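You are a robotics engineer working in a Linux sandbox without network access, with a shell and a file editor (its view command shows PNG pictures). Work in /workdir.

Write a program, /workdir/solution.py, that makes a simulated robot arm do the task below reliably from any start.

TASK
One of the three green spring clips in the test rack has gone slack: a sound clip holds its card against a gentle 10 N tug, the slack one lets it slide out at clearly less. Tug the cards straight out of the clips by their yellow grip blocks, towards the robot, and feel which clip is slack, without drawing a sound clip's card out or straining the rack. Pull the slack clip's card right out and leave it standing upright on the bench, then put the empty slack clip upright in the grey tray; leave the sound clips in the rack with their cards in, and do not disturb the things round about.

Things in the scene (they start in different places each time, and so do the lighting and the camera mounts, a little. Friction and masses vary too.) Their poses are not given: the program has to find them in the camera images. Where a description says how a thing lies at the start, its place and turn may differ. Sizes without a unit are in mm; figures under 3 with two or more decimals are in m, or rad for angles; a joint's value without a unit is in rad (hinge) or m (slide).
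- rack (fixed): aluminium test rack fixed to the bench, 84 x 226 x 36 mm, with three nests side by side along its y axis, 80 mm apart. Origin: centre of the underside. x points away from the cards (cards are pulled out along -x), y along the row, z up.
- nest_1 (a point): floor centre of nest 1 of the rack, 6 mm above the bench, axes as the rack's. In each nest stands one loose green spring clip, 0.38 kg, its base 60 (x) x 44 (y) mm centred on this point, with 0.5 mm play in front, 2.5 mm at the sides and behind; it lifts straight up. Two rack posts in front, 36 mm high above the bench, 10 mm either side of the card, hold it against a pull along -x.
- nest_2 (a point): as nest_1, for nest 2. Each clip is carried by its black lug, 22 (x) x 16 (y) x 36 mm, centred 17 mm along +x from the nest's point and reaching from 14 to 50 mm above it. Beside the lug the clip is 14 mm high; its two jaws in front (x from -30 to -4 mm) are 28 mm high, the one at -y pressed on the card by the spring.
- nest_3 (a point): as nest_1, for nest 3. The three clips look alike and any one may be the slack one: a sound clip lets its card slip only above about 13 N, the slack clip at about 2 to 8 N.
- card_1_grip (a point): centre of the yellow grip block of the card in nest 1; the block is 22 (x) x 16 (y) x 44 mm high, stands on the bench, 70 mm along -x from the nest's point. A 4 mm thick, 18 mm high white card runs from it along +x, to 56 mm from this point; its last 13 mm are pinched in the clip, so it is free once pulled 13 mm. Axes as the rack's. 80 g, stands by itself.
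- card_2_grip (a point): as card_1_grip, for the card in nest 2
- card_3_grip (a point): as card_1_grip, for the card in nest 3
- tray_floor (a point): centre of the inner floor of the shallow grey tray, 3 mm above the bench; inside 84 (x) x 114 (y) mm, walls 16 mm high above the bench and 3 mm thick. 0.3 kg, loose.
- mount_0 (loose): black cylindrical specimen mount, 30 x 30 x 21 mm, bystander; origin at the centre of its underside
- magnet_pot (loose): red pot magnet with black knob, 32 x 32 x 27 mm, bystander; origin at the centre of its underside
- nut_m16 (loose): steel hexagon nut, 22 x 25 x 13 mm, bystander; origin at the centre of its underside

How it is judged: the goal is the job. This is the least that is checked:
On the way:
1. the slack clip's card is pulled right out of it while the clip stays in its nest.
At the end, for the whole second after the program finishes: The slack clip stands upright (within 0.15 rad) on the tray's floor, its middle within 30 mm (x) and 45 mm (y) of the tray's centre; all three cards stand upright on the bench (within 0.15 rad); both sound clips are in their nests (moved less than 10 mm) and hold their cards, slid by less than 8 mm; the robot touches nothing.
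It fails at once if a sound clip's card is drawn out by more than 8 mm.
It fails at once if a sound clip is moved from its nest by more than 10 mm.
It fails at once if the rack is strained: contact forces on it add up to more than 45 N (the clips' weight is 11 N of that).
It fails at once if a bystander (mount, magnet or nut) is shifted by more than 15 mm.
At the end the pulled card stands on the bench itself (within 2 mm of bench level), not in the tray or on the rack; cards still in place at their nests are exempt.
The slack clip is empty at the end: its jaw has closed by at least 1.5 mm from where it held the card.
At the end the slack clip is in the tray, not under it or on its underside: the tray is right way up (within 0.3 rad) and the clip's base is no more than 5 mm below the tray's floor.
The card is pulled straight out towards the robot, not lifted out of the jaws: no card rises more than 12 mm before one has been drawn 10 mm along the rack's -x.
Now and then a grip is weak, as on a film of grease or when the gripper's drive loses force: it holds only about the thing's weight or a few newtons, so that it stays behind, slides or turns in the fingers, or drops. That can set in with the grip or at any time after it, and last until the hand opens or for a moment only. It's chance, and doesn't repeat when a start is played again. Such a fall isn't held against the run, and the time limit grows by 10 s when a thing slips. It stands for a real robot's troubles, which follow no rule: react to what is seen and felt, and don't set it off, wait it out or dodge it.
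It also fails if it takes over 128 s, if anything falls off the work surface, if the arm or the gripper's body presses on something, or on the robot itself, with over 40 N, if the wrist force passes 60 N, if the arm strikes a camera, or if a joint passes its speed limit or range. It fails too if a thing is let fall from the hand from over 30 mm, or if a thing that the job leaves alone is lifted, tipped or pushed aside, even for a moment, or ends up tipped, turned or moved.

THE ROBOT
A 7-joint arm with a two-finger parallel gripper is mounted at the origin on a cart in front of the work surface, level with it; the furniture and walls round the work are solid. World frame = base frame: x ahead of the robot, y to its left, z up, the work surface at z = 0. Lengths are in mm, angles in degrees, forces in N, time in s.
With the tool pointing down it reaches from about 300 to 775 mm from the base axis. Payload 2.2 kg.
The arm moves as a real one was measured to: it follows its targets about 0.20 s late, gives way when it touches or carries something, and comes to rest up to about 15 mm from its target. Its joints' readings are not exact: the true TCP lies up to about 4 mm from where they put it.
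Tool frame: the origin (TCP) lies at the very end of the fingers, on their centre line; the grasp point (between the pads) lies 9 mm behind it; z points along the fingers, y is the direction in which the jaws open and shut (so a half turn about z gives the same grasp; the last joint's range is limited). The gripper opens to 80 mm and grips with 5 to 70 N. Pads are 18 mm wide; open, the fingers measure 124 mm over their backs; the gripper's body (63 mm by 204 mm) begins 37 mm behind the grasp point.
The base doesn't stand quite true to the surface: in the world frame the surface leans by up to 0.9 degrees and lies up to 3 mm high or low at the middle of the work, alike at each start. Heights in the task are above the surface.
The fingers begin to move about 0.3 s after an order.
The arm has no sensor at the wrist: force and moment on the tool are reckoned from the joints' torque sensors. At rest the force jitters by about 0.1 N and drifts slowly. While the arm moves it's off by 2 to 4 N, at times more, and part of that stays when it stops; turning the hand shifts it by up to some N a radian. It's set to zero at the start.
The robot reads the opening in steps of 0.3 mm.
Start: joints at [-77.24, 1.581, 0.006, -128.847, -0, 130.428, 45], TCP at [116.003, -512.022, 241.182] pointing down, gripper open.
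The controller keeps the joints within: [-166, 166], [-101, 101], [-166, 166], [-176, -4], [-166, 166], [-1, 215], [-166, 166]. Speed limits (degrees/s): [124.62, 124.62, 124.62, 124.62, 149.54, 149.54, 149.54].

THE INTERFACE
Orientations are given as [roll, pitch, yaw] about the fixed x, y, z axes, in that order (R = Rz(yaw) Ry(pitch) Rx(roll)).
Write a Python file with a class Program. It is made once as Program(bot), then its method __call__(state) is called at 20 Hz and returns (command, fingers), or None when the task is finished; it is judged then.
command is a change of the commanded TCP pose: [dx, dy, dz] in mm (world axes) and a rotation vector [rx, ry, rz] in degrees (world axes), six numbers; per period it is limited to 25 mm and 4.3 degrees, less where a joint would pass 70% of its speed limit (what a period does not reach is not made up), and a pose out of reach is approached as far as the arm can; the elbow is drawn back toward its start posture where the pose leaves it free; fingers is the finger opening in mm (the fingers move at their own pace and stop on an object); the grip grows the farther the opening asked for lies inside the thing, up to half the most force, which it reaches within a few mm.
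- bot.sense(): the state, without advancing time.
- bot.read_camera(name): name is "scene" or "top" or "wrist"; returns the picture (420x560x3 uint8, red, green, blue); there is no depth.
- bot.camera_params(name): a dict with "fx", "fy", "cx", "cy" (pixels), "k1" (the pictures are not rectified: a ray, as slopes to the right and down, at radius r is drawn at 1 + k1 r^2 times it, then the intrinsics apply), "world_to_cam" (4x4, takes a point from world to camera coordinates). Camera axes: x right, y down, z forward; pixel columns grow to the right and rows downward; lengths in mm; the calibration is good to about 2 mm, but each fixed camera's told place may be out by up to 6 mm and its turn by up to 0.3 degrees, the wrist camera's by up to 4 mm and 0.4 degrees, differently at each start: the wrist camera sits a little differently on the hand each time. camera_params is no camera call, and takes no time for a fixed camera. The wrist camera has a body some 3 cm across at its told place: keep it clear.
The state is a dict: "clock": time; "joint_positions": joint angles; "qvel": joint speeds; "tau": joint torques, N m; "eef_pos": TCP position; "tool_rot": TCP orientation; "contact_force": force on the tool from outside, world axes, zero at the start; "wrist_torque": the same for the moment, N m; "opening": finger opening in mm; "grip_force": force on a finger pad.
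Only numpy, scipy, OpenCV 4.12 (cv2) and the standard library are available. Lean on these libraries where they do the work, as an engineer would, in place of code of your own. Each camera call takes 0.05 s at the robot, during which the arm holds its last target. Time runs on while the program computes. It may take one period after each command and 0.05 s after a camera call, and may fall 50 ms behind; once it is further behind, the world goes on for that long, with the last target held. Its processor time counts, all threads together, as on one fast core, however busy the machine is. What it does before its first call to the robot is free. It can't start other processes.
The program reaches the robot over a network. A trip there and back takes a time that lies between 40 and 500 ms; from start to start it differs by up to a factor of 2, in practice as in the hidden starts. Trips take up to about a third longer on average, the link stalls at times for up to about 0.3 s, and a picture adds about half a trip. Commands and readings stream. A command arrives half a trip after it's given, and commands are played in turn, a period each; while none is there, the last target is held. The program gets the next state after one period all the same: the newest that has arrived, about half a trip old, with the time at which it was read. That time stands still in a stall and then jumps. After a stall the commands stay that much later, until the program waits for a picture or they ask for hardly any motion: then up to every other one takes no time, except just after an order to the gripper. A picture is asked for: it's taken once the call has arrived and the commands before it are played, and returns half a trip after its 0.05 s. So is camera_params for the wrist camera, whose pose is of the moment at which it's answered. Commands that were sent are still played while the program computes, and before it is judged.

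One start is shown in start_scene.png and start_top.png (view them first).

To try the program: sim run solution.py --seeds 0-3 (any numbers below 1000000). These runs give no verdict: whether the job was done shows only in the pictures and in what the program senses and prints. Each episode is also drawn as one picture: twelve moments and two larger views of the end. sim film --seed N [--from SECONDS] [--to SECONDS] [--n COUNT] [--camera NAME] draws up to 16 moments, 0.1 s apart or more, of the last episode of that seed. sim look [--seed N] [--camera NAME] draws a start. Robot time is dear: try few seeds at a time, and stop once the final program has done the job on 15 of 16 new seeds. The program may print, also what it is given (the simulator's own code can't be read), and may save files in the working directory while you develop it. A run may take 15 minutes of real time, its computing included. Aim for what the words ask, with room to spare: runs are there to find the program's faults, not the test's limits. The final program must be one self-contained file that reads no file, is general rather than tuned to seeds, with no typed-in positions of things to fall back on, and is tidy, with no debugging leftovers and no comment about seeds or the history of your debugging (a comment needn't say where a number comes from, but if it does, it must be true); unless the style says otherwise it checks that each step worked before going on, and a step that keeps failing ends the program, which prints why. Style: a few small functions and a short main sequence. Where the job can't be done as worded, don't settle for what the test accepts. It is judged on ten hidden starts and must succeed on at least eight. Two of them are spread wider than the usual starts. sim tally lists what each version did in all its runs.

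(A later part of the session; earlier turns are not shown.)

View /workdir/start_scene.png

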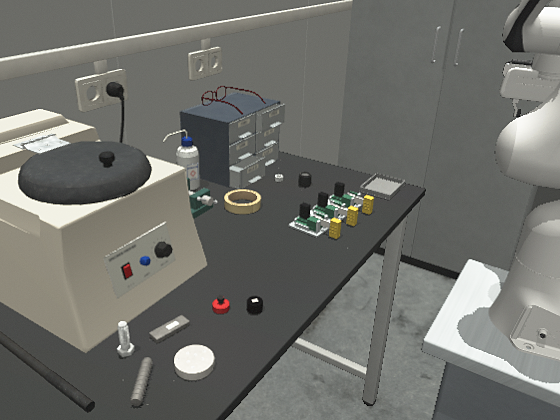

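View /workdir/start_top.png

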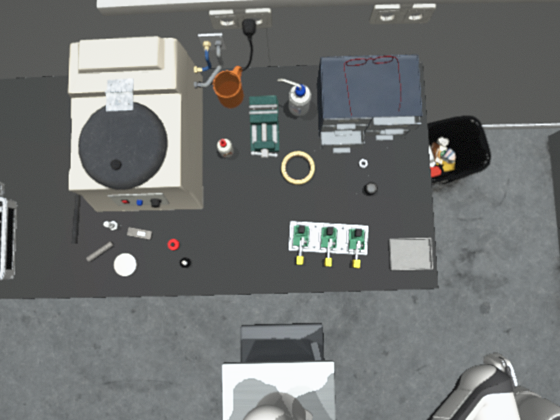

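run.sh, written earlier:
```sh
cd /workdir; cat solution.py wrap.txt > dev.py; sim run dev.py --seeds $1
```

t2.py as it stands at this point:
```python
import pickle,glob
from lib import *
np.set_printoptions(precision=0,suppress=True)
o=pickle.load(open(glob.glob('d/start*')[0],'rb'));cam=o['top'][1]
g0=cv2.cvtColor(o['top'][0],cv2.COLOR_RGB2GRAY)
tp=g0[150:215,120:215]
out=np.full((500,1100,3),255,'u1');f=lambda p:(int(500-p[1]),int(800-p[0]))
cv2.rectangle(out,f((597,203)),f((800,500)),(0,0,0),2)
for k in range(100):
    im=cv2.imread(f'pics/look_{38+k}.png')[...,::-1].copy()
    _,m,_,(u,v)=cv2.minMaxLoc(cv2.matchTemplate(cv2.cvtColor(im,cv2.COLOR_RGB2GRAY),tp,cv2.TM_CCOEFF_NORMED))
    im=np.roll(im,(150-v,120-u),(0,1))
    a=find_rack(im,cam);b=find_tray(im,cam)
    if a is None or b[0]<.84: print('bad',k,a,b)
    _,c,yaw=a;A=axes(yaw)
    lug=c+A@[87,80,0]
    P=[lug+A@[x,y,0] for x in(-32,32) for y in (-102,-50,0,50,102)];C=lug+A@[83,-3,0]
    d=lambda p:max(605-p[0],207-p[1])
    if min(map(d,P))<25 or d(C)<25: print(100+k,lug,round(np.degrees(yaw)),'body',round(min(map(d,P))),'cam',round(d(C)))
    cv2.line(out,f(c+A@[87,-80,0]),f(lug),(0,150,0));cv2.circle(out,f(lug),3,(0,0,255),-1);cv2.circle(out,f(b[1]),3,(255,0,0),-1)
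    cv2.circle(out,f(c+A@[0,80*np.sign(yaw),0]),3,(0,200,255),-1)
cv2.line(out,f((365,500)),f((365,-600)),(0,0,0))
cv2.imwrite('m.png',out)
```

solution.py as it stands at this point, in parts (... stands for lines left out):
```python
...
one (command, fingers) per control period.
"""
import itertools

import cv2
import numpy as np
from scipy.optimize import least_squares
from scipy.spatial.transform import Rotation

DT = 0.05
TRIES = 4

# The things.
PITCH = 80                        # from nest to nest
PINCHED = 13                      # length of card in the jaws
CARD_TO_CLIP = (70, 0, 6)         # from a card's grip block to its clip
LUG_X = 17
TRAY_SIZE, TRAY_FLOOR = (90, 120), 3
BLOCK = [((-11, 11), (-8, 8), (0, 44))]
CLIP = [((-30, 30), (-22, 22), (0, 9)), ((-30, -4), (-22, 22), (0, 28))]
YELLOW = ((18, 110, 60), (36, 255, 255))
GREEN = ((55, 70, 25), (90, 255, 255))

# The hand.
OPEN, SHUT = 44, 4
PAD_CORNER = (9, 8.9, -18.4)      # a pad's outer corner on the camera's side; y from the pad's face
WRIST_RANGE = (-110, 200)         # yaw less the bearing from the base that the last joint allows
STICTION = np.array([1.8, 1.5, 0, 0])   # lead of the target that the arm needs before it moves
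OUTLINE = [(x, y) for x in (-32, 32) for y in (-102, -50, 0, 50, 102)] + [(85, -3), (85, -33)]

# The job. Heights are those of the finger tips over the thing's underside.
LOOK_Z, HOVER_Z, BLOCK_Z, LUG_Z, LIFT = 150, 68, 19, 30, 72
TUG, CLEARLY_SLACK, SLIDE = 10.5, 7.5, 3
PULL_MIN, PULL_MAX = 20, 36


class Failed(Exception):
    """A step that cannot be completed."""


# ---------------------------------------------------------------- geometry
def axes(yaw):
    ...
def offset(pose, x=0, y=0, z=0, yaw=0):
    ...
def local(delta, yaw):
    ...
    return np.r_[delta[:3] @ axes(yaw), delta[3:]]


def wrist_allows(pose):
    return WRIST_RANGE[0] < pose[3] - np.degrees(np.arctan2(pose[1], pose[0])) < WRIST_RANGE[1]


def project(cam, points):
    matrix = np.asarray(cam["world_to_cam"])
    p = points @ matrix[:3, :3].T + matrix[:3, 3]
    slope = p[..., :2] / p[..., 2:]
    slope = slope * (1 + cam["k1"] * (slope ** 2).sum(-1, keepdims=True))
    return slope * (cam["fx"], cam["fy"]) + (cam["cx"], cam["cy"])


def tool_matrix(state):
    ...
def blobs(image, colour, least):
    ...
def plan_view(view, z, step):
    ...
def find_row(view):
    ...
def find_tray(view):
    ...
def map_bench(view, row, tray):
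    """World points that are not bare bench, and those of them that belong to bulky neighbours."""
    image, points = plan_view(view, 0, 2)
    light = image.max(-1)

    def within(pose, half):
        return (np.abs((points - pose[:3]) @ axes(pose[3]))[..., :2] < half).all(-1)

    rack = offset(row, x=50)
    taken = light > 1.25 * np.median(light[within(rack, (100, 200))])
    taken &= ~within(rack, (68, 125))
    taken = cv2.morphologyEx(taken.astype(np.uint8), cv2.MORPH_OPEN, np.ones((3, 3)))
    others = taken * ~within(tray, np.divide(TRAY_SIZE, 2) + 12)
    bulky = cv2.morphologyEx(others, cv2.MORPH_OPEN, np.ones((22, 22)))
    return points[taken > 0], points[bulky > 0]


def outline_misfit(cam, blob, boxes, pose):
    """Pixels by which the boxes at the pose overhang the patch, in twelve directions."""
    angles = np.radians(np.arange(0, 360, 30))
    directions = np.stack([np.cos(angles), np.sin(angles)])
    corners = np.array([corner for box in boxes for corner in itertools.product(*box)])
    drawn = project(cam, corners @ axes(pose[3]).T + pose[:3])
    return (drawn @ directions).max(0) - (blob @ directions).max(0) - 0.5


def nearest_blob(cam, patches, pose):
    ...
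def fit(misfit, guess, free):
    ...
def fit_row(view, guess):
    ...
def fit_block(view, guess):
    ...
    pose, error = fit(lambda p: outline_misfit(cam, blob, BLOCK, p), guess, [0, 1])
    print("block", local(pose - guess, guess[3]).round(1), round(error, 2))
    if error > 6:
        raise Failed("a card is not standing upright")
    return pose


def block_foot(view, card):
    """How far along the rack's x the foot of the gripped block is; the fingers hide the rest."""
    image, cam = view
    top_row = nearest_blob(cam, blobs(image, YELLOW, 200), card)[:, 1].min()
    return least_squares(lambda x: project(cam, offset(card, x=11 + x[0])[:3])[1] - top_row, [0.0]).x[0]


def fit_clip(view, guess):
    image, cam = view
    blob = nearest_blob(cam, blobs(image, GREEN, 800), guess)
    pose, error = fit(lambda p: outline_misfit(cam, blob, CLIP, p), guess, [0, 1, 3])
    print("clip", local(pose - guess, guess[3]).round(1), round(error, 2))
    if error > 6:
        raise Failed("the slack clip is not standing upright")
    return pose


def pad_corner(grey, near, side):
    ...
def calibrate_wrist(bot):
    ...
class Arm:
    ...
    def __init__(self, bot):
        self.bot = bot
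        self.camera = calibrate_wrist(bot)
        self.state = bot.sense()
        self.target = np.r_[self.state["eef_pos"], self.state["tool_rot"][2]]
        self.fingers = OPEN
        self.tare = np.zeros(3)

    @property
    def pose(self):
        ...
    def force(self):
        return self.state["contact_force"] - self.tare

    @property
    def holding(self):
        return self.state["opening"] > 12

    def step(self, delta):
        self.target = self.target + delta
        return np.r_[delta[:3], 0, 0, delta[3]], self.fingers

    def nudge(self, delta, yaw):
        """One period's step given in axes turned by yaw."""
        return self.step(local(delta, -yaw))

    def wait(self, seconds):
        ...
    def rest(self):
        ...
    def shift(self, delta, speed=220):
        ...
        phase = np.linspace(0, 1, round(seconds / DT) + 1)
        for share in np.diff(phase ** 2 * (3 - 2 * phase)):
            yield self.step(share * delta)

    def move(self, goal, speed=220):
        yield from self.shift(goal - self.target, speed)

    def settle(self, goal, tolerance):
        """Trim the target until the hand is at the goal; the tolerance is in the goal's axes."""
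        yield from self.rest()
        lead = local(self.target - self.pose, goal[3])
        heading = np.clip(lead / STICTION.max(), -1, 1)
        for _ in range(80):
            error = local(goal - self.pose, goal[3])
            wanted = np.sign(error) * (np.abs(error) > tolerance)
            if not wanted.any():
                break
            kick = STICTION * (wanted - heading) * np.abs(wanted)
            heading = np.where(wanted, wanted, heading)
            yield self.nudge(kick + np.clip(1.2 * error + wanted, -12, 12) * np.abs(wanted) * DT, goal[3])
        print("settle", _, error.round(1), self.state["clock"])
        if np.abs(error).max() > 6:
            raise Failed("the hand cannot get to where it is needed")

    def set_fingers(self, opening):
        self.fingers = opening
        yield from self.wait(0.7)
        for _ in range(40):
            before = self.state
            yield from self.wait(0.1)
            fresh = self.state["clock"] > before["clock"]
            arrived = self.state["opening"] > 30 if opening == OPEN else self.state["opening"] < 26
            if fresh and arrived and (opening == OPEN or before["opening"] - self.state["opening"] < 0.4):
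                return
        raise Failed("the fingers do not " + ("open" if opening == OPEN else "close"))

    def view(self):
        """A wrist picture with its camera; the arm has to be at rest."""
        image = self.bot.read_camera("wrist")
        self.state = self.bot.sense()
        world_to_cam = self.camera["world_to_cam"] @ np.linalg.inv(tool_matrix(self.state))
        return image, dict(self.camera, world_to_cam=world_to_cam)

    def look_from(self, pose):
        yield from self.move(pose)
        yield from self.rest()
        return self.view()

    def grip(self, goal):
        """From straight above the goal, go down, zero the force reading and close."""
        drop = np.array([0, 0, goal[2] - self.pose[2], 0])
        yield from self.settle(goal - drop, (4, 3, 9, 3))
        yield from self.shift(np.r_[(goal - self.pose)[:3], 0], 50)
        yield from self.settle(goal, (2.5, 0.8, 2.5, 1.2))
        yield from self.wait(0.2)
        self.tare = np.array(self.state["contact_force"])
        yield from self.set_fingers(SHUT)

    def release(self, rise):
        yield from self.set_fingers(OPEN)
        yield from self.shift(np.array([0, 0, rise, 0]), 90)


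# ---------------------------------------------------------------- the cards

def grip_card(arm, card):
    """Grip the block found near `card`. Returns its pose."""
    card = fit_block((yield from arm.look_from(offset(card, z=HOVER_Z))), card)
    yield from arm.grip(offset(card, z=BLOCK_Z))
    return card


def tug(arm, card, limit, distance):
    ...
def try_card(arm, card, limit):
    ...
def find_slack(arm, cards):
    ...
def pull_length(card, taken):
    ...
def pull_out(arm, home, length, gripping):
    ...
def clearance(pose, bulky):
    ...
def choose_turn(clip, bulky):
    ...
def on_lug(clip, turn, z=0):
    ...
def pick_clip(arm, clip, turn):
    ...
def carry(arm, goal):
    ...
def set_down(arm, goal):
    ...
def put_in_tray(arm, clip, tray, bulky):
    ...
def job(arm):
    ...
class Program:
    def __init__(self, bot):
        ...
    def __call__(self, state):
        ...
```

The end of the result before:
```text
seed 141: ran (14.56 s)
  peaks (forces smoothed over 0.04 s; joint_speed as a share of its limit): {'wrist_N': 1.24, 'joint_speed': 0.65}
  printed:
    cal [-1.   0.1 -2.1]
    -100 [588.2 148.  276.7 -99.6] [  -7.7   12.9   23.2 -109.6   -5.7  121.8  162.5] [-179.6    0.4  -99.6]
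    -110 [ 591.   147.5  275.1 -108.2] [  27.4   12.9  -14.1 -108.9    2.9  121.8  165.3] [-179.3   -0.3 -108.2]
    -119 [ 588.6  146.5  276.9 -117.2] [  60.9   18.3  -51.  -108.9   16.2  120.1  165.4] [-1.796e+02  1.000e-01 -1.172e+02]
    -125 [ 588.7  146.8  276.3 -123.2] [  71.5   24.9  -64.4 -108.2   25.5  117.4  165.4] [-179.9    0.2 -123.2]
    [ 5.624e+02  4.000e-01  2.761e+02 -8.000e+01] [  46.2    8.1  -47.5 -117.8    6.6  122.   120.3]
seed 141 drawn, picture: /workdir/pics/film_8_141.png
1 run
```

```bash
cd /workdir; python3 - <<'E'
s=open('solution.py').read()
def rep(a,b):
    global s
    assert a in s,a
    s=s.replace(a,b)
rep('''WRIST_RANGE = (-110, 200)         # yaw less the bearing from the base that the last joint allows''','''WRIST_RANGE = (-140, 200)         # reachable yaw, counted from the bearing from the base''')
rep('''OUTLINE = [(x, y) for x in (-32, 32) for y in (-102, -50, 0, 50, 102)] + [(85, -3), (85, -33)]
''','''BODY = [(x, y) for x in (-32, 32) for y in range(-102, 103, 17)]
CAMERA_BODY = [(x, y) for x in (55, 85) for y in (-3, -33)]
ROOM = 15                         # wanted between the hand and a bulky neighbour
FORCE_STOP = 30
''')
rep('''LOOK_Z, HOVER_Z, BLOCK_Z, LUG_Z, LIFT = 150, 68, 19, 30, 72
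TUG, CLEARLY_SLACK, SLIDE = 10.5, 7.5, 3
PULL_MIN, PULL_MAX = 20, 36
''','''LOOK_Z, HOVER_Z, LIFT = 150, 70, 72
BLOCK_Z = (19, 36)                # jaws across the rack's y; across its x, above the card
LUG_Z = (30, 34)                  # likewise; above the clip's jaws
TUGS = (10.5, 12.5)               # the second only if every card holds at the first
CLEARLY_SLACK = 7.5               # a card that slides at less needs no comparing
SLIDE = 3                         # travel of the hand that ends a tug
PULL_FORCE, PULL_MIN, PULL_MAX = 15, 20, 36
''')
rep('''def project(cam''','''def choose_turn(pose, bulky):
    """The quarter turn of the hand at this pose that keeps body and camera off the neighbours."""
    def room(turn):
        hand = offset(pose, yaw=turn)
        outline = np.array(BODY + CAMERA_BODY) @ axes(hand[3])[:2, :2].T + hand[:2]
        return cdist(outline, bulky[:, :2]).min(initial=ROOM)

    print("room", [(t, round(room(t))) for t in (0, 180, 90, -90) if wrist_allows(offset(pose, yaw=t))])
    return max((t for t in (0, 180, 90, -90) if wrist_allows(offset(pose, yaw=t))), key=room)


def on_block(card, turn):
    return offset(card, z=BLOCK_Z[turn % 180 != 0], yaw=turn)


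def on_lug(clip, turn):
    return offset(clip, LUG_X, 0, LUG_Z[turn % 180 != 0], turn)


def project(cam''')
rep("from scipy.spatial.transform","from scipy.spatial.distance import cdist\nfrom scipy.spatial.transform")
a=s.index("def block_foot"); b=s.index("def fit_clip")
s=s[:a]+'''def block_front(view, card):
    """Shift of the gripped block along its x, from its edge on the clip's side."""
    image, cam = view
    blob = nearest_blob(cam, blobs(image, YELLOW, 200), card)
    towards = project(cam, offset(card, x=1)[:3]) - project(cam, card[:3])
    return least_squares(lambda x: (draw(cam, BLOCK, offset(card, x[0])) @ towards).max()
                         - (blob @ towards).max(), [0.0]).x[0]


'''+s[b:]
rep('''def outline_misfit(''','''def draw(cam, boxes, pose):
    """Pixels of the corners of the boxes at the pose."""
    corners = np.array([corner for box in boxes for corner in itertools.product(*box)])
    return project(cam, corners @ axes(pose[3]).T + pose[:3])


def outline_misfit(''')
rep('''    corners = np.array([corner for box in boxes for corner in itertools.product(*box)])
    drawn = project(cam, corners @ axes(pose[3]).T + pose[:3])
    return (drawn @ directions)''','''    return (draw(cam, boxes, pose) @ directions)''')
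rep('''def fit_clip(view, guess):
    image, cam = view
    blob = nearest_blob(cam, blobs(image, GREEN, 800), guess)
''','''def fit_clip(view, guess, others):
    """Pose of the clip nearest to the guess, passing over those at the poses `others`."""
    image, cam = view
    patches = [blob for blob in blobs(image, GREEN, 800) if all(
        np.linalg.norm(blob.mean(0) - draw(cam, CLIP, other).mean(0)) > 35 for other in others)]
    blob = nearest_blob(cam, patches, guess)
''')
rep("        self.tare = np.zeros(3)\n","        self.tare = np.zeros(3)\n        self.turning_spot = None\n")
rep('return self.state["opening"] > 12','return 12 < self.state["opening"] < 26')
rep('''    def step(self, delta):
''','''    def step(self, delta):
        if np.linalg.norm(self.force) > FORCE_STOP:
            raise Failed("the hand has run into something")
''')
rep('''    def settle(self, goal''','''    def travel(self, goal, speed=220):
        """Move to the goal, making a large turn of the hand at the turning spot."""
        if self.turning_spot is not None and abs(goal[3] - self.target[3]) > 50:
            spot = np.r_[self.turning_spot, max(self.target[2], goal[2])]
            yield from self.move(np.r_[spot, self.target[3]], speed)
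            for _ in range(TRIES):
                yield from self.move(np.r_[spot, goal[3]])
                yield from self.rest()
                if abs(self.pose[3] - goal[3]) < 3:
                    break
                self.target[3] = self.pose[3]     # the controller drops what is too fast for a joint
        yield from self.move(goal, speed)

    def settle(self, goal''')
rep('''            if not wanted.any():
                break
''','''            if not wanted.any() or np.linalg.norm((self.target - self.pose)[:3]) > 25:
                break
''')
rep('''        if np.abs(error).max() > 6:''','''        if (np.abs(error) > np.add(tolerance, 3)).any():''')
a=s.index("    def set_fingers"); b=s.index("    def view(")
s=s[:a]+'''    def set_fingers(self, opening):
        """Order the opening and wait until the fingers have moved and stopped."""
        start, self.fingers = self.state["opening"], opening
        yield from self.wait(0.6)
        for _ in range(40):
            before = self.state
            yield from self.wait(0.1)
            now = self.state
            moved = abs(now["opening"] - start) > 3 or abs(now["opening"] - opening) < 3
            if moved and now["clock"] > before["clock"] and abs(now["opening"] - before["opening"]) < 0.5:
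                return
        raise Failed("the fingers do not move as ordered")

'''+s[b:]
rep('''        yield from self.move(pose)
        yield from self.rest()
        return self.view()
''','''        yield from self.travel(pose)
        yield from self.rest()
        return self.view()

    def look_at(self, pose):
        """A picture from well above, with the pose ahead of the fingers."""
        return (yield from self.look_from(offset(pose, -45, 15, LOOK_Z)))
''')
rep("(2.5, 0.8, 2.5, 1.2)","(2.5, 0.8, 2, 1.5)")
rep('''    def release(self, rise):
        yield from self.set_fingers(OPEN)
        yield from self.shift(np.array([0, 0, rise, 0]), 90)
''','''    def release(self, z):
        """Open, then go straight up to at least the height z."""
        yield from self.set_fingers(OPEN)
        yield from self.shift(np.array([0, 0, max(z - self.pose[2], 0), 0]), 90)
''')
a=s.index("def grip_card"); b=s.index("class Program")
s=s[:a]+'''def grip_card(arm, card, turn):
    """Grip the block found near `card` and return its pose."""
    card = fit_block((yield from arm.look_from(offset(card, z=HOVER_Z, yaw=turn))), card)
    yield from arm.grip(on_block(card, turn))
    return card


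def tug(arm, card, limit, distance):
    """Pull until the hand has gone the distance and return the force, or infinity at the limit."""
    start, pulls = arm.pose, []
    for _ in range(240):
        force = local(arm.force, card[3])
        pulls = pulls[-4:] + [force[0]]
        if local(start - arm.pose, card[3])[0] > distance:
            return np.median(pulls)
        if min(pulls) > limit:
            return np.inf
        speed = np.clip(1.3 * (limit + 1 - force[0]), 0, 8)
        give = force[1:] - np.clip(force[1:], -1, 1)    # yield to side and vertical loads
        yield arm.nudge(np.r_[-speed, give, 0] * DT, card[3])
    raise Failed("a tug neither builds up force nor moves the card")


def try_card(arm, card, turn, limit):
    """Force at which the card slides, or infinity if it holds. Leaves the hand gripping it."""
    for _ in range(TRIES):
        card = yield from grip_card(arm, card, turn)
        if arm.holding:
            front, start, unloaded = block_front(arm.view(), card), arm.pose, arm.target
            force = yield from tug(arm, card, limit, SLIDE)
            if np.isinf(force):
                yield from arm.move(unloaded)
                return force
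            yield from arm.rest()
            slid = front - block_front(arm.view(), card)
            print("slid", slid.round(1), local(start - arm.pose, card[3])[0].round(1), force.round(1))
            if slid > 0.7 * max(local(start - arm.pose, card[3])[0], SLIDE):
                return force
        print("The grip on the card did not hold; gripping again.")
        yield from arm.release(card[2] + HOVER_Z)
    raise Failed("the fingers keep slipping off a card")


def find_slack(arm, cards, turns):
    """Index of the slack clip, and whether the hand is still gripping its card."""
    for limit in TUGS:
        forces = []
        for index, (card, turn) in enumerate(zip(cards, turns)):
            force = yield from try_card(arm, card, turn, limit)
            print(f"Card {index + 1}", "holds." if np.isinf(force) else f"slides at {force:.1f} N.")
            last = index == len(cards) - 1 or limit == TUGS[-1]
            if force < CLEARLY_SLACK or (last and force < min(forces, default=np.inf)):
                return index, True
            forces.append(force)
            yield from arm.release(card[2] + HOVER_Z)
        if np.isfinite(min(forces)):
            return int(np.argmin(forces)), False
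    raise Failed("all three clips hold their cards")


def pull_length(card, taken):
    """As long a pull as the bare bench in front of the card allows."""
    points = (taken - card[:3]) @ axes(card[3])
    ahead = -points[(np.abs(points[:, 1]) < 8) & (points[:, 0] < 0), 0]
    return np.clip(ahead.min(initial=np.inf) - 14, PULL_MIN, PULL_MAX)


def pull_out(arm, home, turn, length, gripping):
    """Draw the card `length` from its place, leave it standing, and return a view of the nest."""
    card = home
    for _ in range(TRIES):
        if not gripping:
            card = yield from grip_card(arm, card, turn)
        goal = np.r_[offset(home, x=-length)[:2], arm.pose[2], home[3] + turn]
        drawn = local(home - arm.pose, home[3])[0]
        if np.isinf((yield from tug(arm, card, PULL_FORCE, PINCHED + 3 - drawn))):
            raise Failed("the card that seemed loose does not slide any further")
        yield from arm.move(np.r_[offset(home, x=-length - 3)[:2], arm.target[2:]], 30)
        yield from arm.settle(goal, (2, 2.5, 1.5, 3))
        yield from arm.release(home[2] + HOVER_Z)
        view = yield from arm.look_at(offset(home, x=25, yaw=turn))
        card = fit_block(view, offset(home, x=-length))
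        if local(home - card, home[3])[0] > max(length - 8, PINCHED + 4):
            return view
        print("The card stayed behind; gripping again.")
        gripping = False
    raise Failed("the slack clip's card does not come out")


# ---------------------------------------------------------------- the clip

def pick_clip(arm, lug):
    """Grip the lug and lift; true if the clip has come along."""
    yield from arm.travel(offset(lug, z=45))
    yield from arm.grip(lug)
    if arm.holding:
        yield from arm.shift(np.array([0, 0, LIFT, 0]), 70)
        yield from arm.rest()
    return arm.holding


def carry(arm, goal):
    """Travel level to above the goal, but stop if the clip is lost; true if it is still held."""
    for command in arm.travel(np.r_[goal[:2], arm.target[2], goal[3]], 180):
        yield command
        if not arm.holding:
            break
    return arm.holding


def set_down(arm, goal):
    """Lower the clip until it is felt to stand. Returns how far above the goal that was."""
    yield from arm.move(offset(goal, z=42), 70)
    yield from arm.settle(offset(goal, z=36), (2.5, 2.5, 8, 3))
    yield from arm.rest()
    hanging = arm.force[2]
    for _ in range(120):
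        height = arm.pose[2] - goal[2]
        if arm.force[2] - hanging > 6 or height < -10 or not arm.holding:
            break
        yield arm.step(np.array([0, 0, -DT * (20 if height > 16 else 10), 0]))
    print("down", height.round(1), (arm.force[2] - hanging).round(1))
    return height


def put_in_tray(arm, clip, sound, tray, bulky):
    """Take the clip from wherever it stands to the tray until it is felt and seen to be seated."""
    for _ in range(TRIES):
        turn = choose_turn(offset(clip, LUG_X), bulky)
        lug = on_lug(clip, turn)
        goals = [on_lug(offset(tray, yaw=yaw), turn) for yaw in range(-270, 271, 90)]
        goal = min(filter(wrist_allows, goals), key=lambda pose: abs(pose[3] - lug[3]))
        height = np.inf
        if (yield from pick_clip(arm, lug)):
            if (yield from carry(arm, goal)):
                height = yield from set_down(arm, goal)
            clip = offset(np.r_[arm.pose[:2], tray[2], arm.pose[3] - turn], -LUG_X)
        yield from arm.release(clip[2] + LOOK_Z)
        clip = fit_clip((yield from arm.look_at(offset(clip, yaw=turn))), clip, sound)
        x, y = np.abs(local(clip - tray, tray[3])[:2])
        if x < 20 and y < 35 and height < 8:
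            return
        print("The clip is not seated in the tray; taking it again.")
    raise Failed("the slack clip does not get into the tray")


# ---------------------------------------------------------------- the job

def survey(arm):
    """Find things from the top camera, then move them by what the wrist camera sees of the cards."""
    top = arm.bot.read_camera("top"), arm.bot.camera_params("top")
    rough, tray = find_row(top), find_tray(top)
    taken, bulky = map_bench(top, rough, tray)
    row = fit_row((yield from arm.look_at(offset(rough, x=25))), rough)
    shift = (row - rough)[:3]
    return row, tray + np.r_[shift, 0], taken + shift, bulky + shift


def job(arm):
    row, tray, taken, bulky = yield from survey(arm)
    arm.turning_spot = offset(row, x=-20, y=-20)[:2]
    cards = [offset(row, y=y) for y in (-PITCH, 0, PITCH)]
    clips = [offset(card, *CARD_TO_CLIP) for card in cards]
    turns = [choose_turn(card, bulky) for card in cards]

    slack, gripping = yield from find_slack(arm, cards, turns)
    view = yield from pull_out(arm, cards[slack], turns[slack], pull_length(cards[slack], taken), gripping)
    sound = clips[:slack] + clips[slack + 1:]
    yield from put_in_tray(arm, fit_clip(view, clips[slack], sound), sound, tray, bulky)
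    print(f"Done: clip {slack + 1} was slack and stands in the tray.")


'''+s[b:]
open('solution.py','w').write(s)
E
cat > t3.py <<'E'
import pickle,glob,solution
from solution import *
solution.print=lambda *a:L.append(a)
o=pickle.load(open(glob.glob('d/start*')[0],'rb'));cam=o['top'][1]
tp=cv2.cvtColor(o['top'][0],cv2.COLOR_RGB2GRAY)[150:215,120:215]
for k in range(100):
    im=cv2.imread(f'pics/look_{38+k}.png')[...,::-1].copy()
    _,m,_,(u,v)=cv2.minMaxLoc(cv2.matchTemplate(cv2.cvtColor(im,cv2.COLOR_RGB2GRAY),tp,cv2.TM_CCOEFF_NORMED))
    top=np.roll(im,(150-v,120-u),(0,1)),cam
    r=find_row(top);t=find_tray(top);a,b=map_bench(top,r,t);L=[]
    C=[offset(r,y=y) for y in(-80,0,80)]
    T=[choose_turn(c,b) for c in C]+[choose_turn(offset(c,87),b) for c in C]+[choose_turn(offset(t,17),b)]
    P=[round(pull_length(c,a)) for c in C]
    if any(T) or min(P)<36: print(100+k,r.round(),T,P,[l[1] for l,t in zip(L,T) if t])
E
python3 t3.py
python3 - <<'E'
import pickle,glob
from solution import *
l,p=pickle.load(open(sorted(glob.glob('/workdir/d/p1*'))[-1],'rb'))
im,cam=p[3][1:3];o=cv2.resize(im[60:300,330:530,::-1],None,fx=4,fy=4,interpolation=cv2.INTER_CUBIC)
c=offset(np.array([414.9,130.8,3.9,26.3]),y=-79.5)
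for z in(30,32,34,36):
  for x in(11,56):
    q=(draw(cam,[((x,x),(-2,2),(z,z))],c)-[330,60])*4+2
    cv2.line(o,tuple(q[0].astype(int)),tuple(q[2].astype(int)),(0,0,255))
cv2.imwrite('/workdir/m.png',o)
E
```

View /workdir/m.png

```text
100 [524.  26.   0.  -4.] [0, 0, 0, 0, 0, 0, 90] [36, 36, 36] [[(0, 0), (90, 15), (-90, 1)]]
101 [500.  52.   0. -13.] [0, 0, 0, 0, 0, 90, 0] [36, 36, 36] [[(0, 9), (180, 9), (90, 15), (-90, 15)]]
102 [519.  42.   0.  -9.] [0, 0, 0, 0, 0, 90, 0] [36, 36, 36] [[(0, 7), (180, 7), (90, 15), (-90, 15)]]
103 [477.  65.   0.  -1.] [0, 0, 0, 0, 0, -90, 0] [36, 36, 36] [[(0, 9), (180, 9), (90, 12), (-90, 15)]]
106 [474. -53.   0.  -5.] [0, 0, 0, 0, 0, 0, 90] [36, 36, 36] [[(0, 1), (90, 15), (-90, 15)]]
108 [412. 104.   0.   5.] [0, 0, 0, 0, 0, 0, 90] [36, 36, 36] [[(0, 1), (90, 15), (-90, 1)]]
109 [420.  74.   0.  16.] [0, 0, 90, 0, 0, 0, 90] [36, 36, 36] [[(0, 0), (180, 0), (90, 0), (-90, 0)], [(0, 0), (90, 15), (-90, 1)]]
110 [509.  10.   0.  -5.] [0, 0, 0, 0, 0, 0, 90] [36, 36, 36] [[(0, 1), (180, 1), (90, 15), (-90, 13)]]
111 [456.   2.   0.  11.] [0, 0, 0, 0, 0, 0, 90] [36, 36, 36] [[(0, 1), (90, 15), (-90, 1)]]
112 [447.  59.   0.  -9.] [0, 0, 0, 0, 0, 90, 0] [36, 36, 36] [[(0, 11), (180, 11), (90, 15), (-90, 15)]]
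116 [413. 105.   0.  13.] [0, 0, 0, 0, 0, 0, 90] [36, 36, 35] [[(0, 1), (90, 15), (-90, 10)]]
117 [448. -56.   0.  -5.] [0, 0, 0, 0, 0, 0, 90] [36, 36, 36] [[(0, 1), (90, 15), (-90, 15)]]
118 [476.  -3.   0. -36.] [0, 0, 0, 0, 0, 0, 90] [36, 36, 36] [[(0, 1), (90, 15), (-90, 6)]]
119 [522. -71.   0.   3.] [0, 0, 0, 0, 0, 0, 90] [36, 36, 36] [[(0, 0), (90, 15), (-90, 14)]]
120 [ 505. -142.    0.   21.] [0, 0, 0, 0, 0, 0, 90] [36, 36, 36] [[(0, 0), (90, 1), (-90, 1)]]
121 [460. -85.   0. -14.] [0, 0, 0, 0, 0, 0, 90] [36, 36, 36] [[(0, 7), (180, 7), (90, 12), (-90, 12)]]
124 [496. -97.   0.  17.] [0, 0, 0, 0, 0, 0, 90] [36, 36, 36] [[(0, 1), (90, 15), (-90, 15)]]
127 [507. -36.   0.  -9.] [0, 0, 0, 0, 0, 0, 90] [36, 36, 36] [[(0, 1), (90, 15), (-90, 1)]]
129 [ 473. -112.    0.  -21.] [0, 0, 0, 0, 0, 0, 90] [36, 36, 36] [[(0, 1), (180, 1), (90, 15), (-90, 1)]]
131 [464.   2.   0.  -6.] [0, 0, 0, 0, 0, 0, 90] [36, 36, 36] [[(0, 5), (90, 15), (-90, 15)]]
132 [447. -46.   0.  -0.] [0, 0, 0, 0, 0, 0, 90] [36, 36, 36] [[(0, 0), (90, 15), (-90, 3)]]
138 [489.  68.   0.   1.] [0, 0, 0, 0, 0, -90, 0] [36, 36, 36] [[(0, 1), (180, 1), (90, 0), (-90, 15)]]
140 [421. -90.   0. -18.] [90, 0, 0, 0, 0, 0, 0] [36, 36, 36] [[(0, 0), (180, 0), (90, 1), (-90, 1)]]
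141 [551.  84.   0. -29.] [0, 0, -90, 0, 0, 90, 0] [36, 36, 36] [[(0, 0), (180, 0), (90, 1), (-90, 15)], [(0, 1), (180, 1), (90, 15), (-90, 15)]]
143 [493.  55.   0. -10.] [0, 0, 0, 0, 0, -90, 90] [36, 36, 36] [[(0, 1), (180, 1), (90, 10), (-90, 15)], [(0, 11), (90, 15), (-90, 15)]]
146 [492.  28.   0.   6.] [0, 0, 0, 0, 0, 0, 90] [36, 36, 36] [[(0, 1), (90, 15), (-90, 14)]]
148 [488.  59.   0.   6.] [0, 0, 0, 0, 0, 0, 90] [36, 36, 36] [[(0, 0), (90, 15), (-90, 1)]]
149 [ 449. -146.    0.   -6.] [0, 0, 0, 0, 0, 0, 90] [36, 36, 36] [[(0, 0), (90, 15), (-90, 0)]]
152 [ 453. -143.    0.   12.] [0, 0, 0, 0, 0, 0, 90] [36, 36, 36] [[(0, 15), (90, 15), (-90, 15)]]
155 [453. -88.   0.   6.] [0, 0, 0, 0, 0, 0, 90] [36, 36, 36] [[(0, 0), (90, 15), (-90, 1)]]
158 [481. -23.   0.  -6.] [0, 0, 0, 0, 0, 0, 90] [36, 36, 36] [[(0, 5), (90, 15), (-90, 15)]]
160 [527.  72.   0.  28.] [0, 0, 0, 0, 0, 180, 0] [36, 36, 36] [[(0, 0), (180, 15), (90, 1), (-90, 1)]]
161 [504. -78.   0. -18.] [0, 0, 0, 0, 0, 0, 90] [36, 36, 36] [[(0, 0), (90, 1), (-90, 1)]]
162 [ 438. -143.    0.   -4.] [0, 0, 0, 0, 0, 0, 90] [36, 36, 36] [[(0, 0), (90, 15), (-90, 1)]]
164 [483. -31.   0.   7.] [0, 0, 0, 0, 0, 0, 90] [36, 36, 36] [[(0, 2), (90, 15), (-90, 15)]]
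166 [483.  61.   0.  -2.] [0, 0, 0, 0, 0, -90, 90] [36, 36, 36] [[(0, 1), (180, 1), (90, 1), (-90, 15)], [(0, 1), (90, 15), (-90, 9)]]
168 [408. -80.   0.  -9.] [0, 0, 0, 0, 0, 0, 90] [36, 36, 36] [[(0, 1), (90, 15), (-90, 1)]]
169 [526.  71.   0.  32.] [0, 0, 0, 0, 0, 180, 90] [36, 36, 36] [[(0, 3), (180, 15), (90, 1), (-90, 1)], [(0, 1), (90, 15), (-90, 12)]]
170 [452. 105.   0.   8.] [0, 0, 0, 0, 0, 180, 90] [36, 36, 36] [[(0, 6), (180, 15), (90, 1), (-90, 1)], [(0, 1), (90, 15), (-90, 2)]]
171 [533.  20.   0.   1.] [0, 0, 0, 0, 0, 90, 0] [36, 36, 36] [[(0, 2), (180, 2), (90, 15), (-90, 15)]]
172 [417.  96.   0.  19.] [0, 0, 90, 0, 0, 0, 0] [36, 36, 31] [[(0, 0), (180, 0), (90, 1), (-90, 1)]]
174 [498. 110.   0.  27.] [0, 0, 0, 0, 0, 180, 0] [36, 36, 36] [[(0, 1), (180, 15), (90, 0), (-90, 0)]]
176 [ 486. -117.    0.   19.] [0, 0, 0, 0, 0, 0, 90] [36, 36, 36] [[(0, 5), (90, 9), (-90, 9)]]
177 [506.  41.   0.  13.] [0, 0, 0, 0, 0, 0, 90] [36, 36, 36] [[(0, 8), (90, 15), (-90, 15)]]
178 [ 478. -112.    0.  -12.] [0, 0, 0, 0, 0, 0, 90] [36, 36, 36] [[(0, 1), (90, 12), (-90, 1)]]
180 [467.  85.   0.   5.] [0, 0, 0, 0, 0, 0, 90] [36, 36, 36] [[(0, 1), (90, 15), (-90, 13)]]
181 [463.  71.   0.  10.] [0, 0, 0, 0, 0, 0, 90] [36, 36, 36] [[(0, 1), (180, 1), (90, 15), (-90, 15)]]
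183 [508.  65.   0. -29.] [0, 0, -90, 0, 0, 90, 0] [36, 36, 36] [[(0, 1), (180, 1), (90, 13), (-90, 15)], [(0, 10), (180, 10), (90, 15), (-90, 15)]]
186 [517.  76.   0.  25.] [0, 0, 0, 0, 0, 180, 0] [36, 36, 36] [[(0, 1), (180, 15), (90, 0), (-90, 0)]]
189 [ 422. -146.    0.   -4.] [0, 0, 0, 0, 0, 0, 90] [36, 36, 36] [[(0, 0), (180, 0), (90, 1), (-90, 1)]]
194 [506.  76.   0.  22.] [0, 0, 0, 0, 0, 180, 0] [36, 36, 36] [[(0, 1), (180, 15), (90, 1), (-90, 1)]]
196 [485. -79.   0. -19.] [0, 0, 0, 0, 0, 0, 90] [36, 36, 36] [[(0, 1), (90, 10), (-90, 1)]]
```

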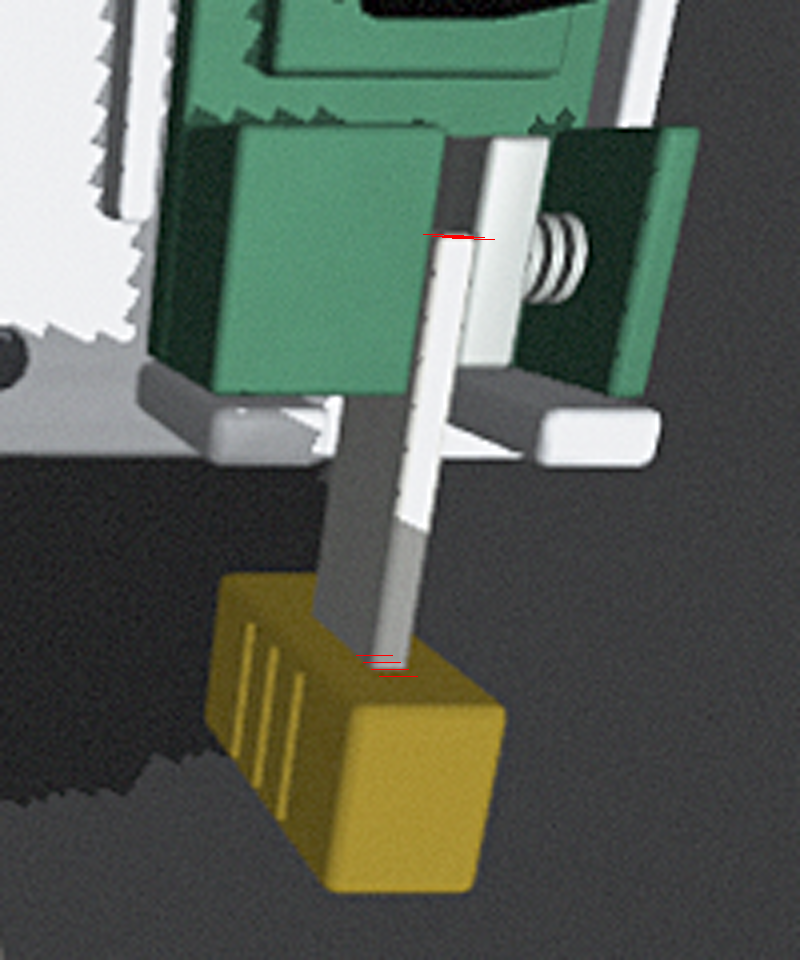

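```bash
cd /workdir; python3 - <<'E'
s=open('solution.py').read()
def rep(a,b):
    global s
    assert a in s,a
    s=s.replace(a,b)
rep('''    bulky = cv2.morphologyEx(others, cv2.MORPH_OPEN, np.ones((22, 22)))
    return points[taken > 0], points[bulky > 0]''','''    _, labels = cv2.connectedComponents(cv2.morphologyEx(others, cv2.MORPH_OPEN, np.ones((21, 21))))
    bench_or_floor = np.isin(labels, np.r_[0, labels[0]])    # the floor reaches the map's near side
    return points[taken > 0], points[~bench_or_floor]''')
rep('''    def look_at(self, pose):
        """A picture from well above, with the pose ahead of the fingers."""
        return (yield from self.look_from(offset(pose, -45, 15, LOOK_Z)))

''','')
rep("arm.look_at(offset(home, x=25, yaw=turn))","arm.look_from(offset(home, z=LOOK_Z, yaw=turn))")
rep("arm.look_at(offset(clip, yaw=turn))","arm.look_from(offset(clip, z=LOOK_Z, yaw=turn))")
rep("arm.look_at(offset(rough, x=25))","arm.look_from(offset(rough, y=15, z=LOOK_Z))")
rep("= 150, 70, 72","= 160, 70, 72")
rep("(19, 36)","(19, 35)")
open('solution.py','w').write(s)
E
python3 t3.py; sh run.sh 141; sh run.sh 160;  sh run.sh 166
```

```text
101 [500.  52.   0. -13.] [0, 0, 0, 0, 0, 90, 0] [36, 36, 36] [[(0, 7), (180, 7), (90, 15), (-90, 15)]]
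102 [519.  42.   0.  -9.] [0, 0, 0, 0, 0, -90, 0] [36, 36, 36] [[(0, 5), (180, 5), (90, 15), (-90, 15)]]
103 [477.  65.   0.  -1.] [0, 0, 0, 0, 0, -90, 0] [36, 36, 36] [[(0, 7), (180, 7), (90, 8), (-90, 15)]]
112 [447.  59.   0.  -9.] [0, 0, 0, 0, 0, -90, 0] [36, 36, 36] [[(0, 9), (180, 9), (90, 13), (-90, 15)]]
116 [413. 105.   0.  13.] [0, 0, 0, 0, 0, 0, 0] [36, 36, 35] []
138 [489.  68.   0.   1.] [0, 0, 0, 0, 0, -90, 0] [36, 36, 36] [[(0, 1), (180, 1), (90, 0), (-90, 15)]]
141 [551.  84.   0. -29.] [0, 0, -90, 0, 0, 90, 0] [36, 36, 36] [[(0, 0), (180, 0), (90, 1), (-90, 15)], [(0, 1), (180, 1), (90, 15), (-90, 15)]]
143 [493.  55.   0. -10.] [0, 0, 0, 0, 0, -90, 0] [36, 36, 36] [[(0, 1), (180, 1), (90, 8), (-90, 15)]]
148 [488.  59.   0.   6.] [0, 0, 0, 0, 0, -90, 0] [36, 36, 36] [[(0, 13), (180, 13), (90, 12), (-90, 14)]]
160 [527.  72.   0.  28.] [0, 0, 0, 0, -90, 180, 0] [36, 36, 36] [[(0, 15), (180, 15), (90, 14), (-90, 15)], [(0, 0), (180, 15), (90, 1), (-90, 1)]]
166 [483.  61.   0.  -2.] [0, 0, 0, 0, 0, -90, 0] [36, 36, 36] [[(0, 1), (180, 1), (90, 1), (-90, 15)]]
169 [526.  71.   0.  32.] [0, 0, 0, 0, 0, 180, 90] [36, 36, 36] [[(0, 1), (180, 15), (90, 1), (-90, 1)], [(0, 1), (90, 15), (-90, 13)]]
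170 [452. 105.   0.   8.] [0, 0, 0, 0, 0, 180, 0] [36, 36, 36] [[(0, 4), (180, 15), (90, 1), (-90, 1)]]
171 [533.  20.   0.   1.] [0, 0, 0, 0, 0, 90, 0] [36, 36, 36] [[(0, 1), (180, 1), (90, 15), (-90, 15)]]
172 [417.  96.   0.  19.] [0, 0, 0, 0, 0, 0, 0] [36, 36, 31] []
174 [498. 110.   0.  27.] [0, 0, 0, 0, 0, 180, 0] [36, 36, 36] [[(0, 1), (180, 15), (90, 0), (-90, 0)]]
183 [508.  65.   0. -29.] [0, 0, -90, 0, 0, 90, 0] [36, 36, 36] [[(0, 1), (180, 1), (90, 10), (-90, 15)], [(0, 8), (180, 8), (90, 15), (-90, 15)]]
186 [517.  76.   0.  25.] [0, 0, 0, 0, 0, 180, 0] [36, 36, 36] [[(0, 1), (180, 15), (90, 0), (-90, 0)]]
194 [506.  76.   0.  22.] [0, 0, 0, 0, 0, 180, 0] [36, 36, 36] [[(0, 1), (180, 15), (90, 1), (-90, 1)]]
seed 141: ran (72.1 s, 0.16 s of it while the program computed)
  peaks (forces smoothed over 0.04 s; joint_speed as a share of its limit): {'wrist_N': 11.56, 'joint_speed': 0.41}
  printed:
    cal [-1.   0.1 -2.1]
    row [552.9  84.5   1.3 -28.6] [7.  3.6 1.3 0.1] 0.67
    room [(0, 15), (180, 15), (90, 15), (-90, 15)]
    room [(0, 15), (180, 15), (90, 15), (-90, 15)]
    room [(0, 1), (180, 1), (90, 0), (-90, 15)]
    block [-1.2  0.9  0.   0. ] 1.17
    settle 0 [-2.2  1.7  0.   0.5] 9.8583
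    settle 22 [ 1.8  0.7 -1.9  0.5] 12.7583
    Card 1 holds.
    block [-1.2  0.5  0.   0. ] 1.3
    settle 0 [ 0.6  2.8  0.  -1.1] 24.3
    settle 21 [ 0.9  0.7 -2.  -1. ] 27.1583
    Card 2 holds.
    block [-1.  1.  0.  0.] 1.14
    settle 14 [-3.9 -0.2 -0.5 -0.8] 43.5
    settle 27 [ 2.5  0.1 -1.8 -0.1] 46.35
    slid 9.0 8.9 4.2
    Card 3 slides at 4.2 N.
    settle 14 [ 1.9 -2.4 -0.2 -0.3] 55.2833
    block [0.1 0.2 0.  0. ] 0.41
    clip [ 0.9  0.8  0.  -0.3] 1.34
    room [(0, 1), (180, 1), (90, 15), (-90, 15)]
    settle 79 [-1.6  1.8 26.3 -0.1] 70.4833
    Stopped: the hand cannot get to where it is needed
    log 6091
seed 141 drawn, picture: /workdir/pics/film_9_141.png
1 run
seed 160: ran (29.86 s, 0.16 s of it while the program computed)
  peaks (forces smoothed over 0.04 s; joint_speed as a share of its limit): {'wrist_N': 4.8, 'joint_speed': 0.28}
  printed:
    cal [ 0.7  1.1 -2.1]
    row [522.3  70.6   1.3  27.2] [11.   4.5  1.3  0.4] 0.73
    room [(0, 15), (90, 15), (-90, 15)]
    room [(0, 15), (180, 15), (90, 15), (-90, 15)]
    room [(0, 15), (180, 15), (90, 15), (-90, 15)]
    block [-1.3  1.   0.   0. ] 1.3
    settle 0 [ 2.8 -0.1  0.   0.7] 9.1333
    settle 0 [ 1.3 -0.6 -1.6  0.5] 10.8833
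    slid 7.1 7.3 2.2
    Card 1 slides at 2.2 N.
    settle 18 [-1.8  1.3 -0.   0.4] 19.3333
    block [ 0.1 -3.5  0.   0. ] 0.8
    clip [-1.  -0.6  0.   0.5] 1.47
    room [(0, 15), (90, 15), (-90, 15)]
    settle 79 [-0.2  1.4 16.2 -0.8] 28.2833
    Stopped: the hand cannot get to where it is needed
    log 6103
seed 160 drawn, picture: /workdir/pics/film_10_160.png
1 run
seed 166: ran (86.91 s, 0.07 s of it while the program computed)
  peaks (forces smoothed over 0.04 s; joint_speed as a share of its limit): {'wrist_N': 10.68, 'joint_speed': 0.4}
  printed:
    cal [1.  1.1 3. ]
    row [481.7  57.6   2.   -1.7] [ 6.4 -1.7  2.   0.3] 0.64
    room [(0, 15), (180, 15), (90, 15), (-90, 15)]
    room [(0, 15), (180, 15), (90, 15), (-90, 15)]
    room [(0, 15), (180, 15), (90, 15), (-90, 15)]
    block [-1.4  1.3  0.   0. ] 1.57
    settle 0 [2.6 0.6 0.  1.1] 9.2917
    settle 0 [ 1.1  0.3 -1.7  0.9] 11.1083
    Card 1 holds.
    block [-0.9  1.2  0.   0. ] 1.3
    settle 20 [-4.   1.7  0.2 -0.8] 23.5083
    settle 29 [ 2.3 -0.7  0.  -1. ] 26.6083
    Card 2 holds.
    block [-0.7  1.7  0.   0. ] 1.34
    settle 0 [ 0.4  2.1  0.  -0.8] 37.775
    settle 21 [ 0.8  0.6 -1.8 -0.9] 40.575
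    slid 7.3 7.6 5.4
    Card 3 slides at 5.4 N.
    settle 22 [-1.9 -0.6 -0.  -0.9] 50.1583
    block [ 0.7 -2.4  0.   0. ] 0.75
    clip [0.2 1.  0.  0. ] 1.23
    room [(0, 1), (180, 1), (90, 0), (-90, 15)]
    settle 79 [-0.6  0.1 10.9 -0.9] 63.3167
    settle 33 [-0.1  0.3 -0.8 -0.8] 67.2667
    settle 20 [ 1.2  2.1 -0.2  0.1] 77.0167
    down -1.3 6.2
    clip [-1.1 -1.7  0.  -0. ] 1.31
    Done: clip 3 was slack and stands in the tray.
    log 5842
seed 166 drawn, picture: /workdir/pics/film_11_166.png
1 run
```

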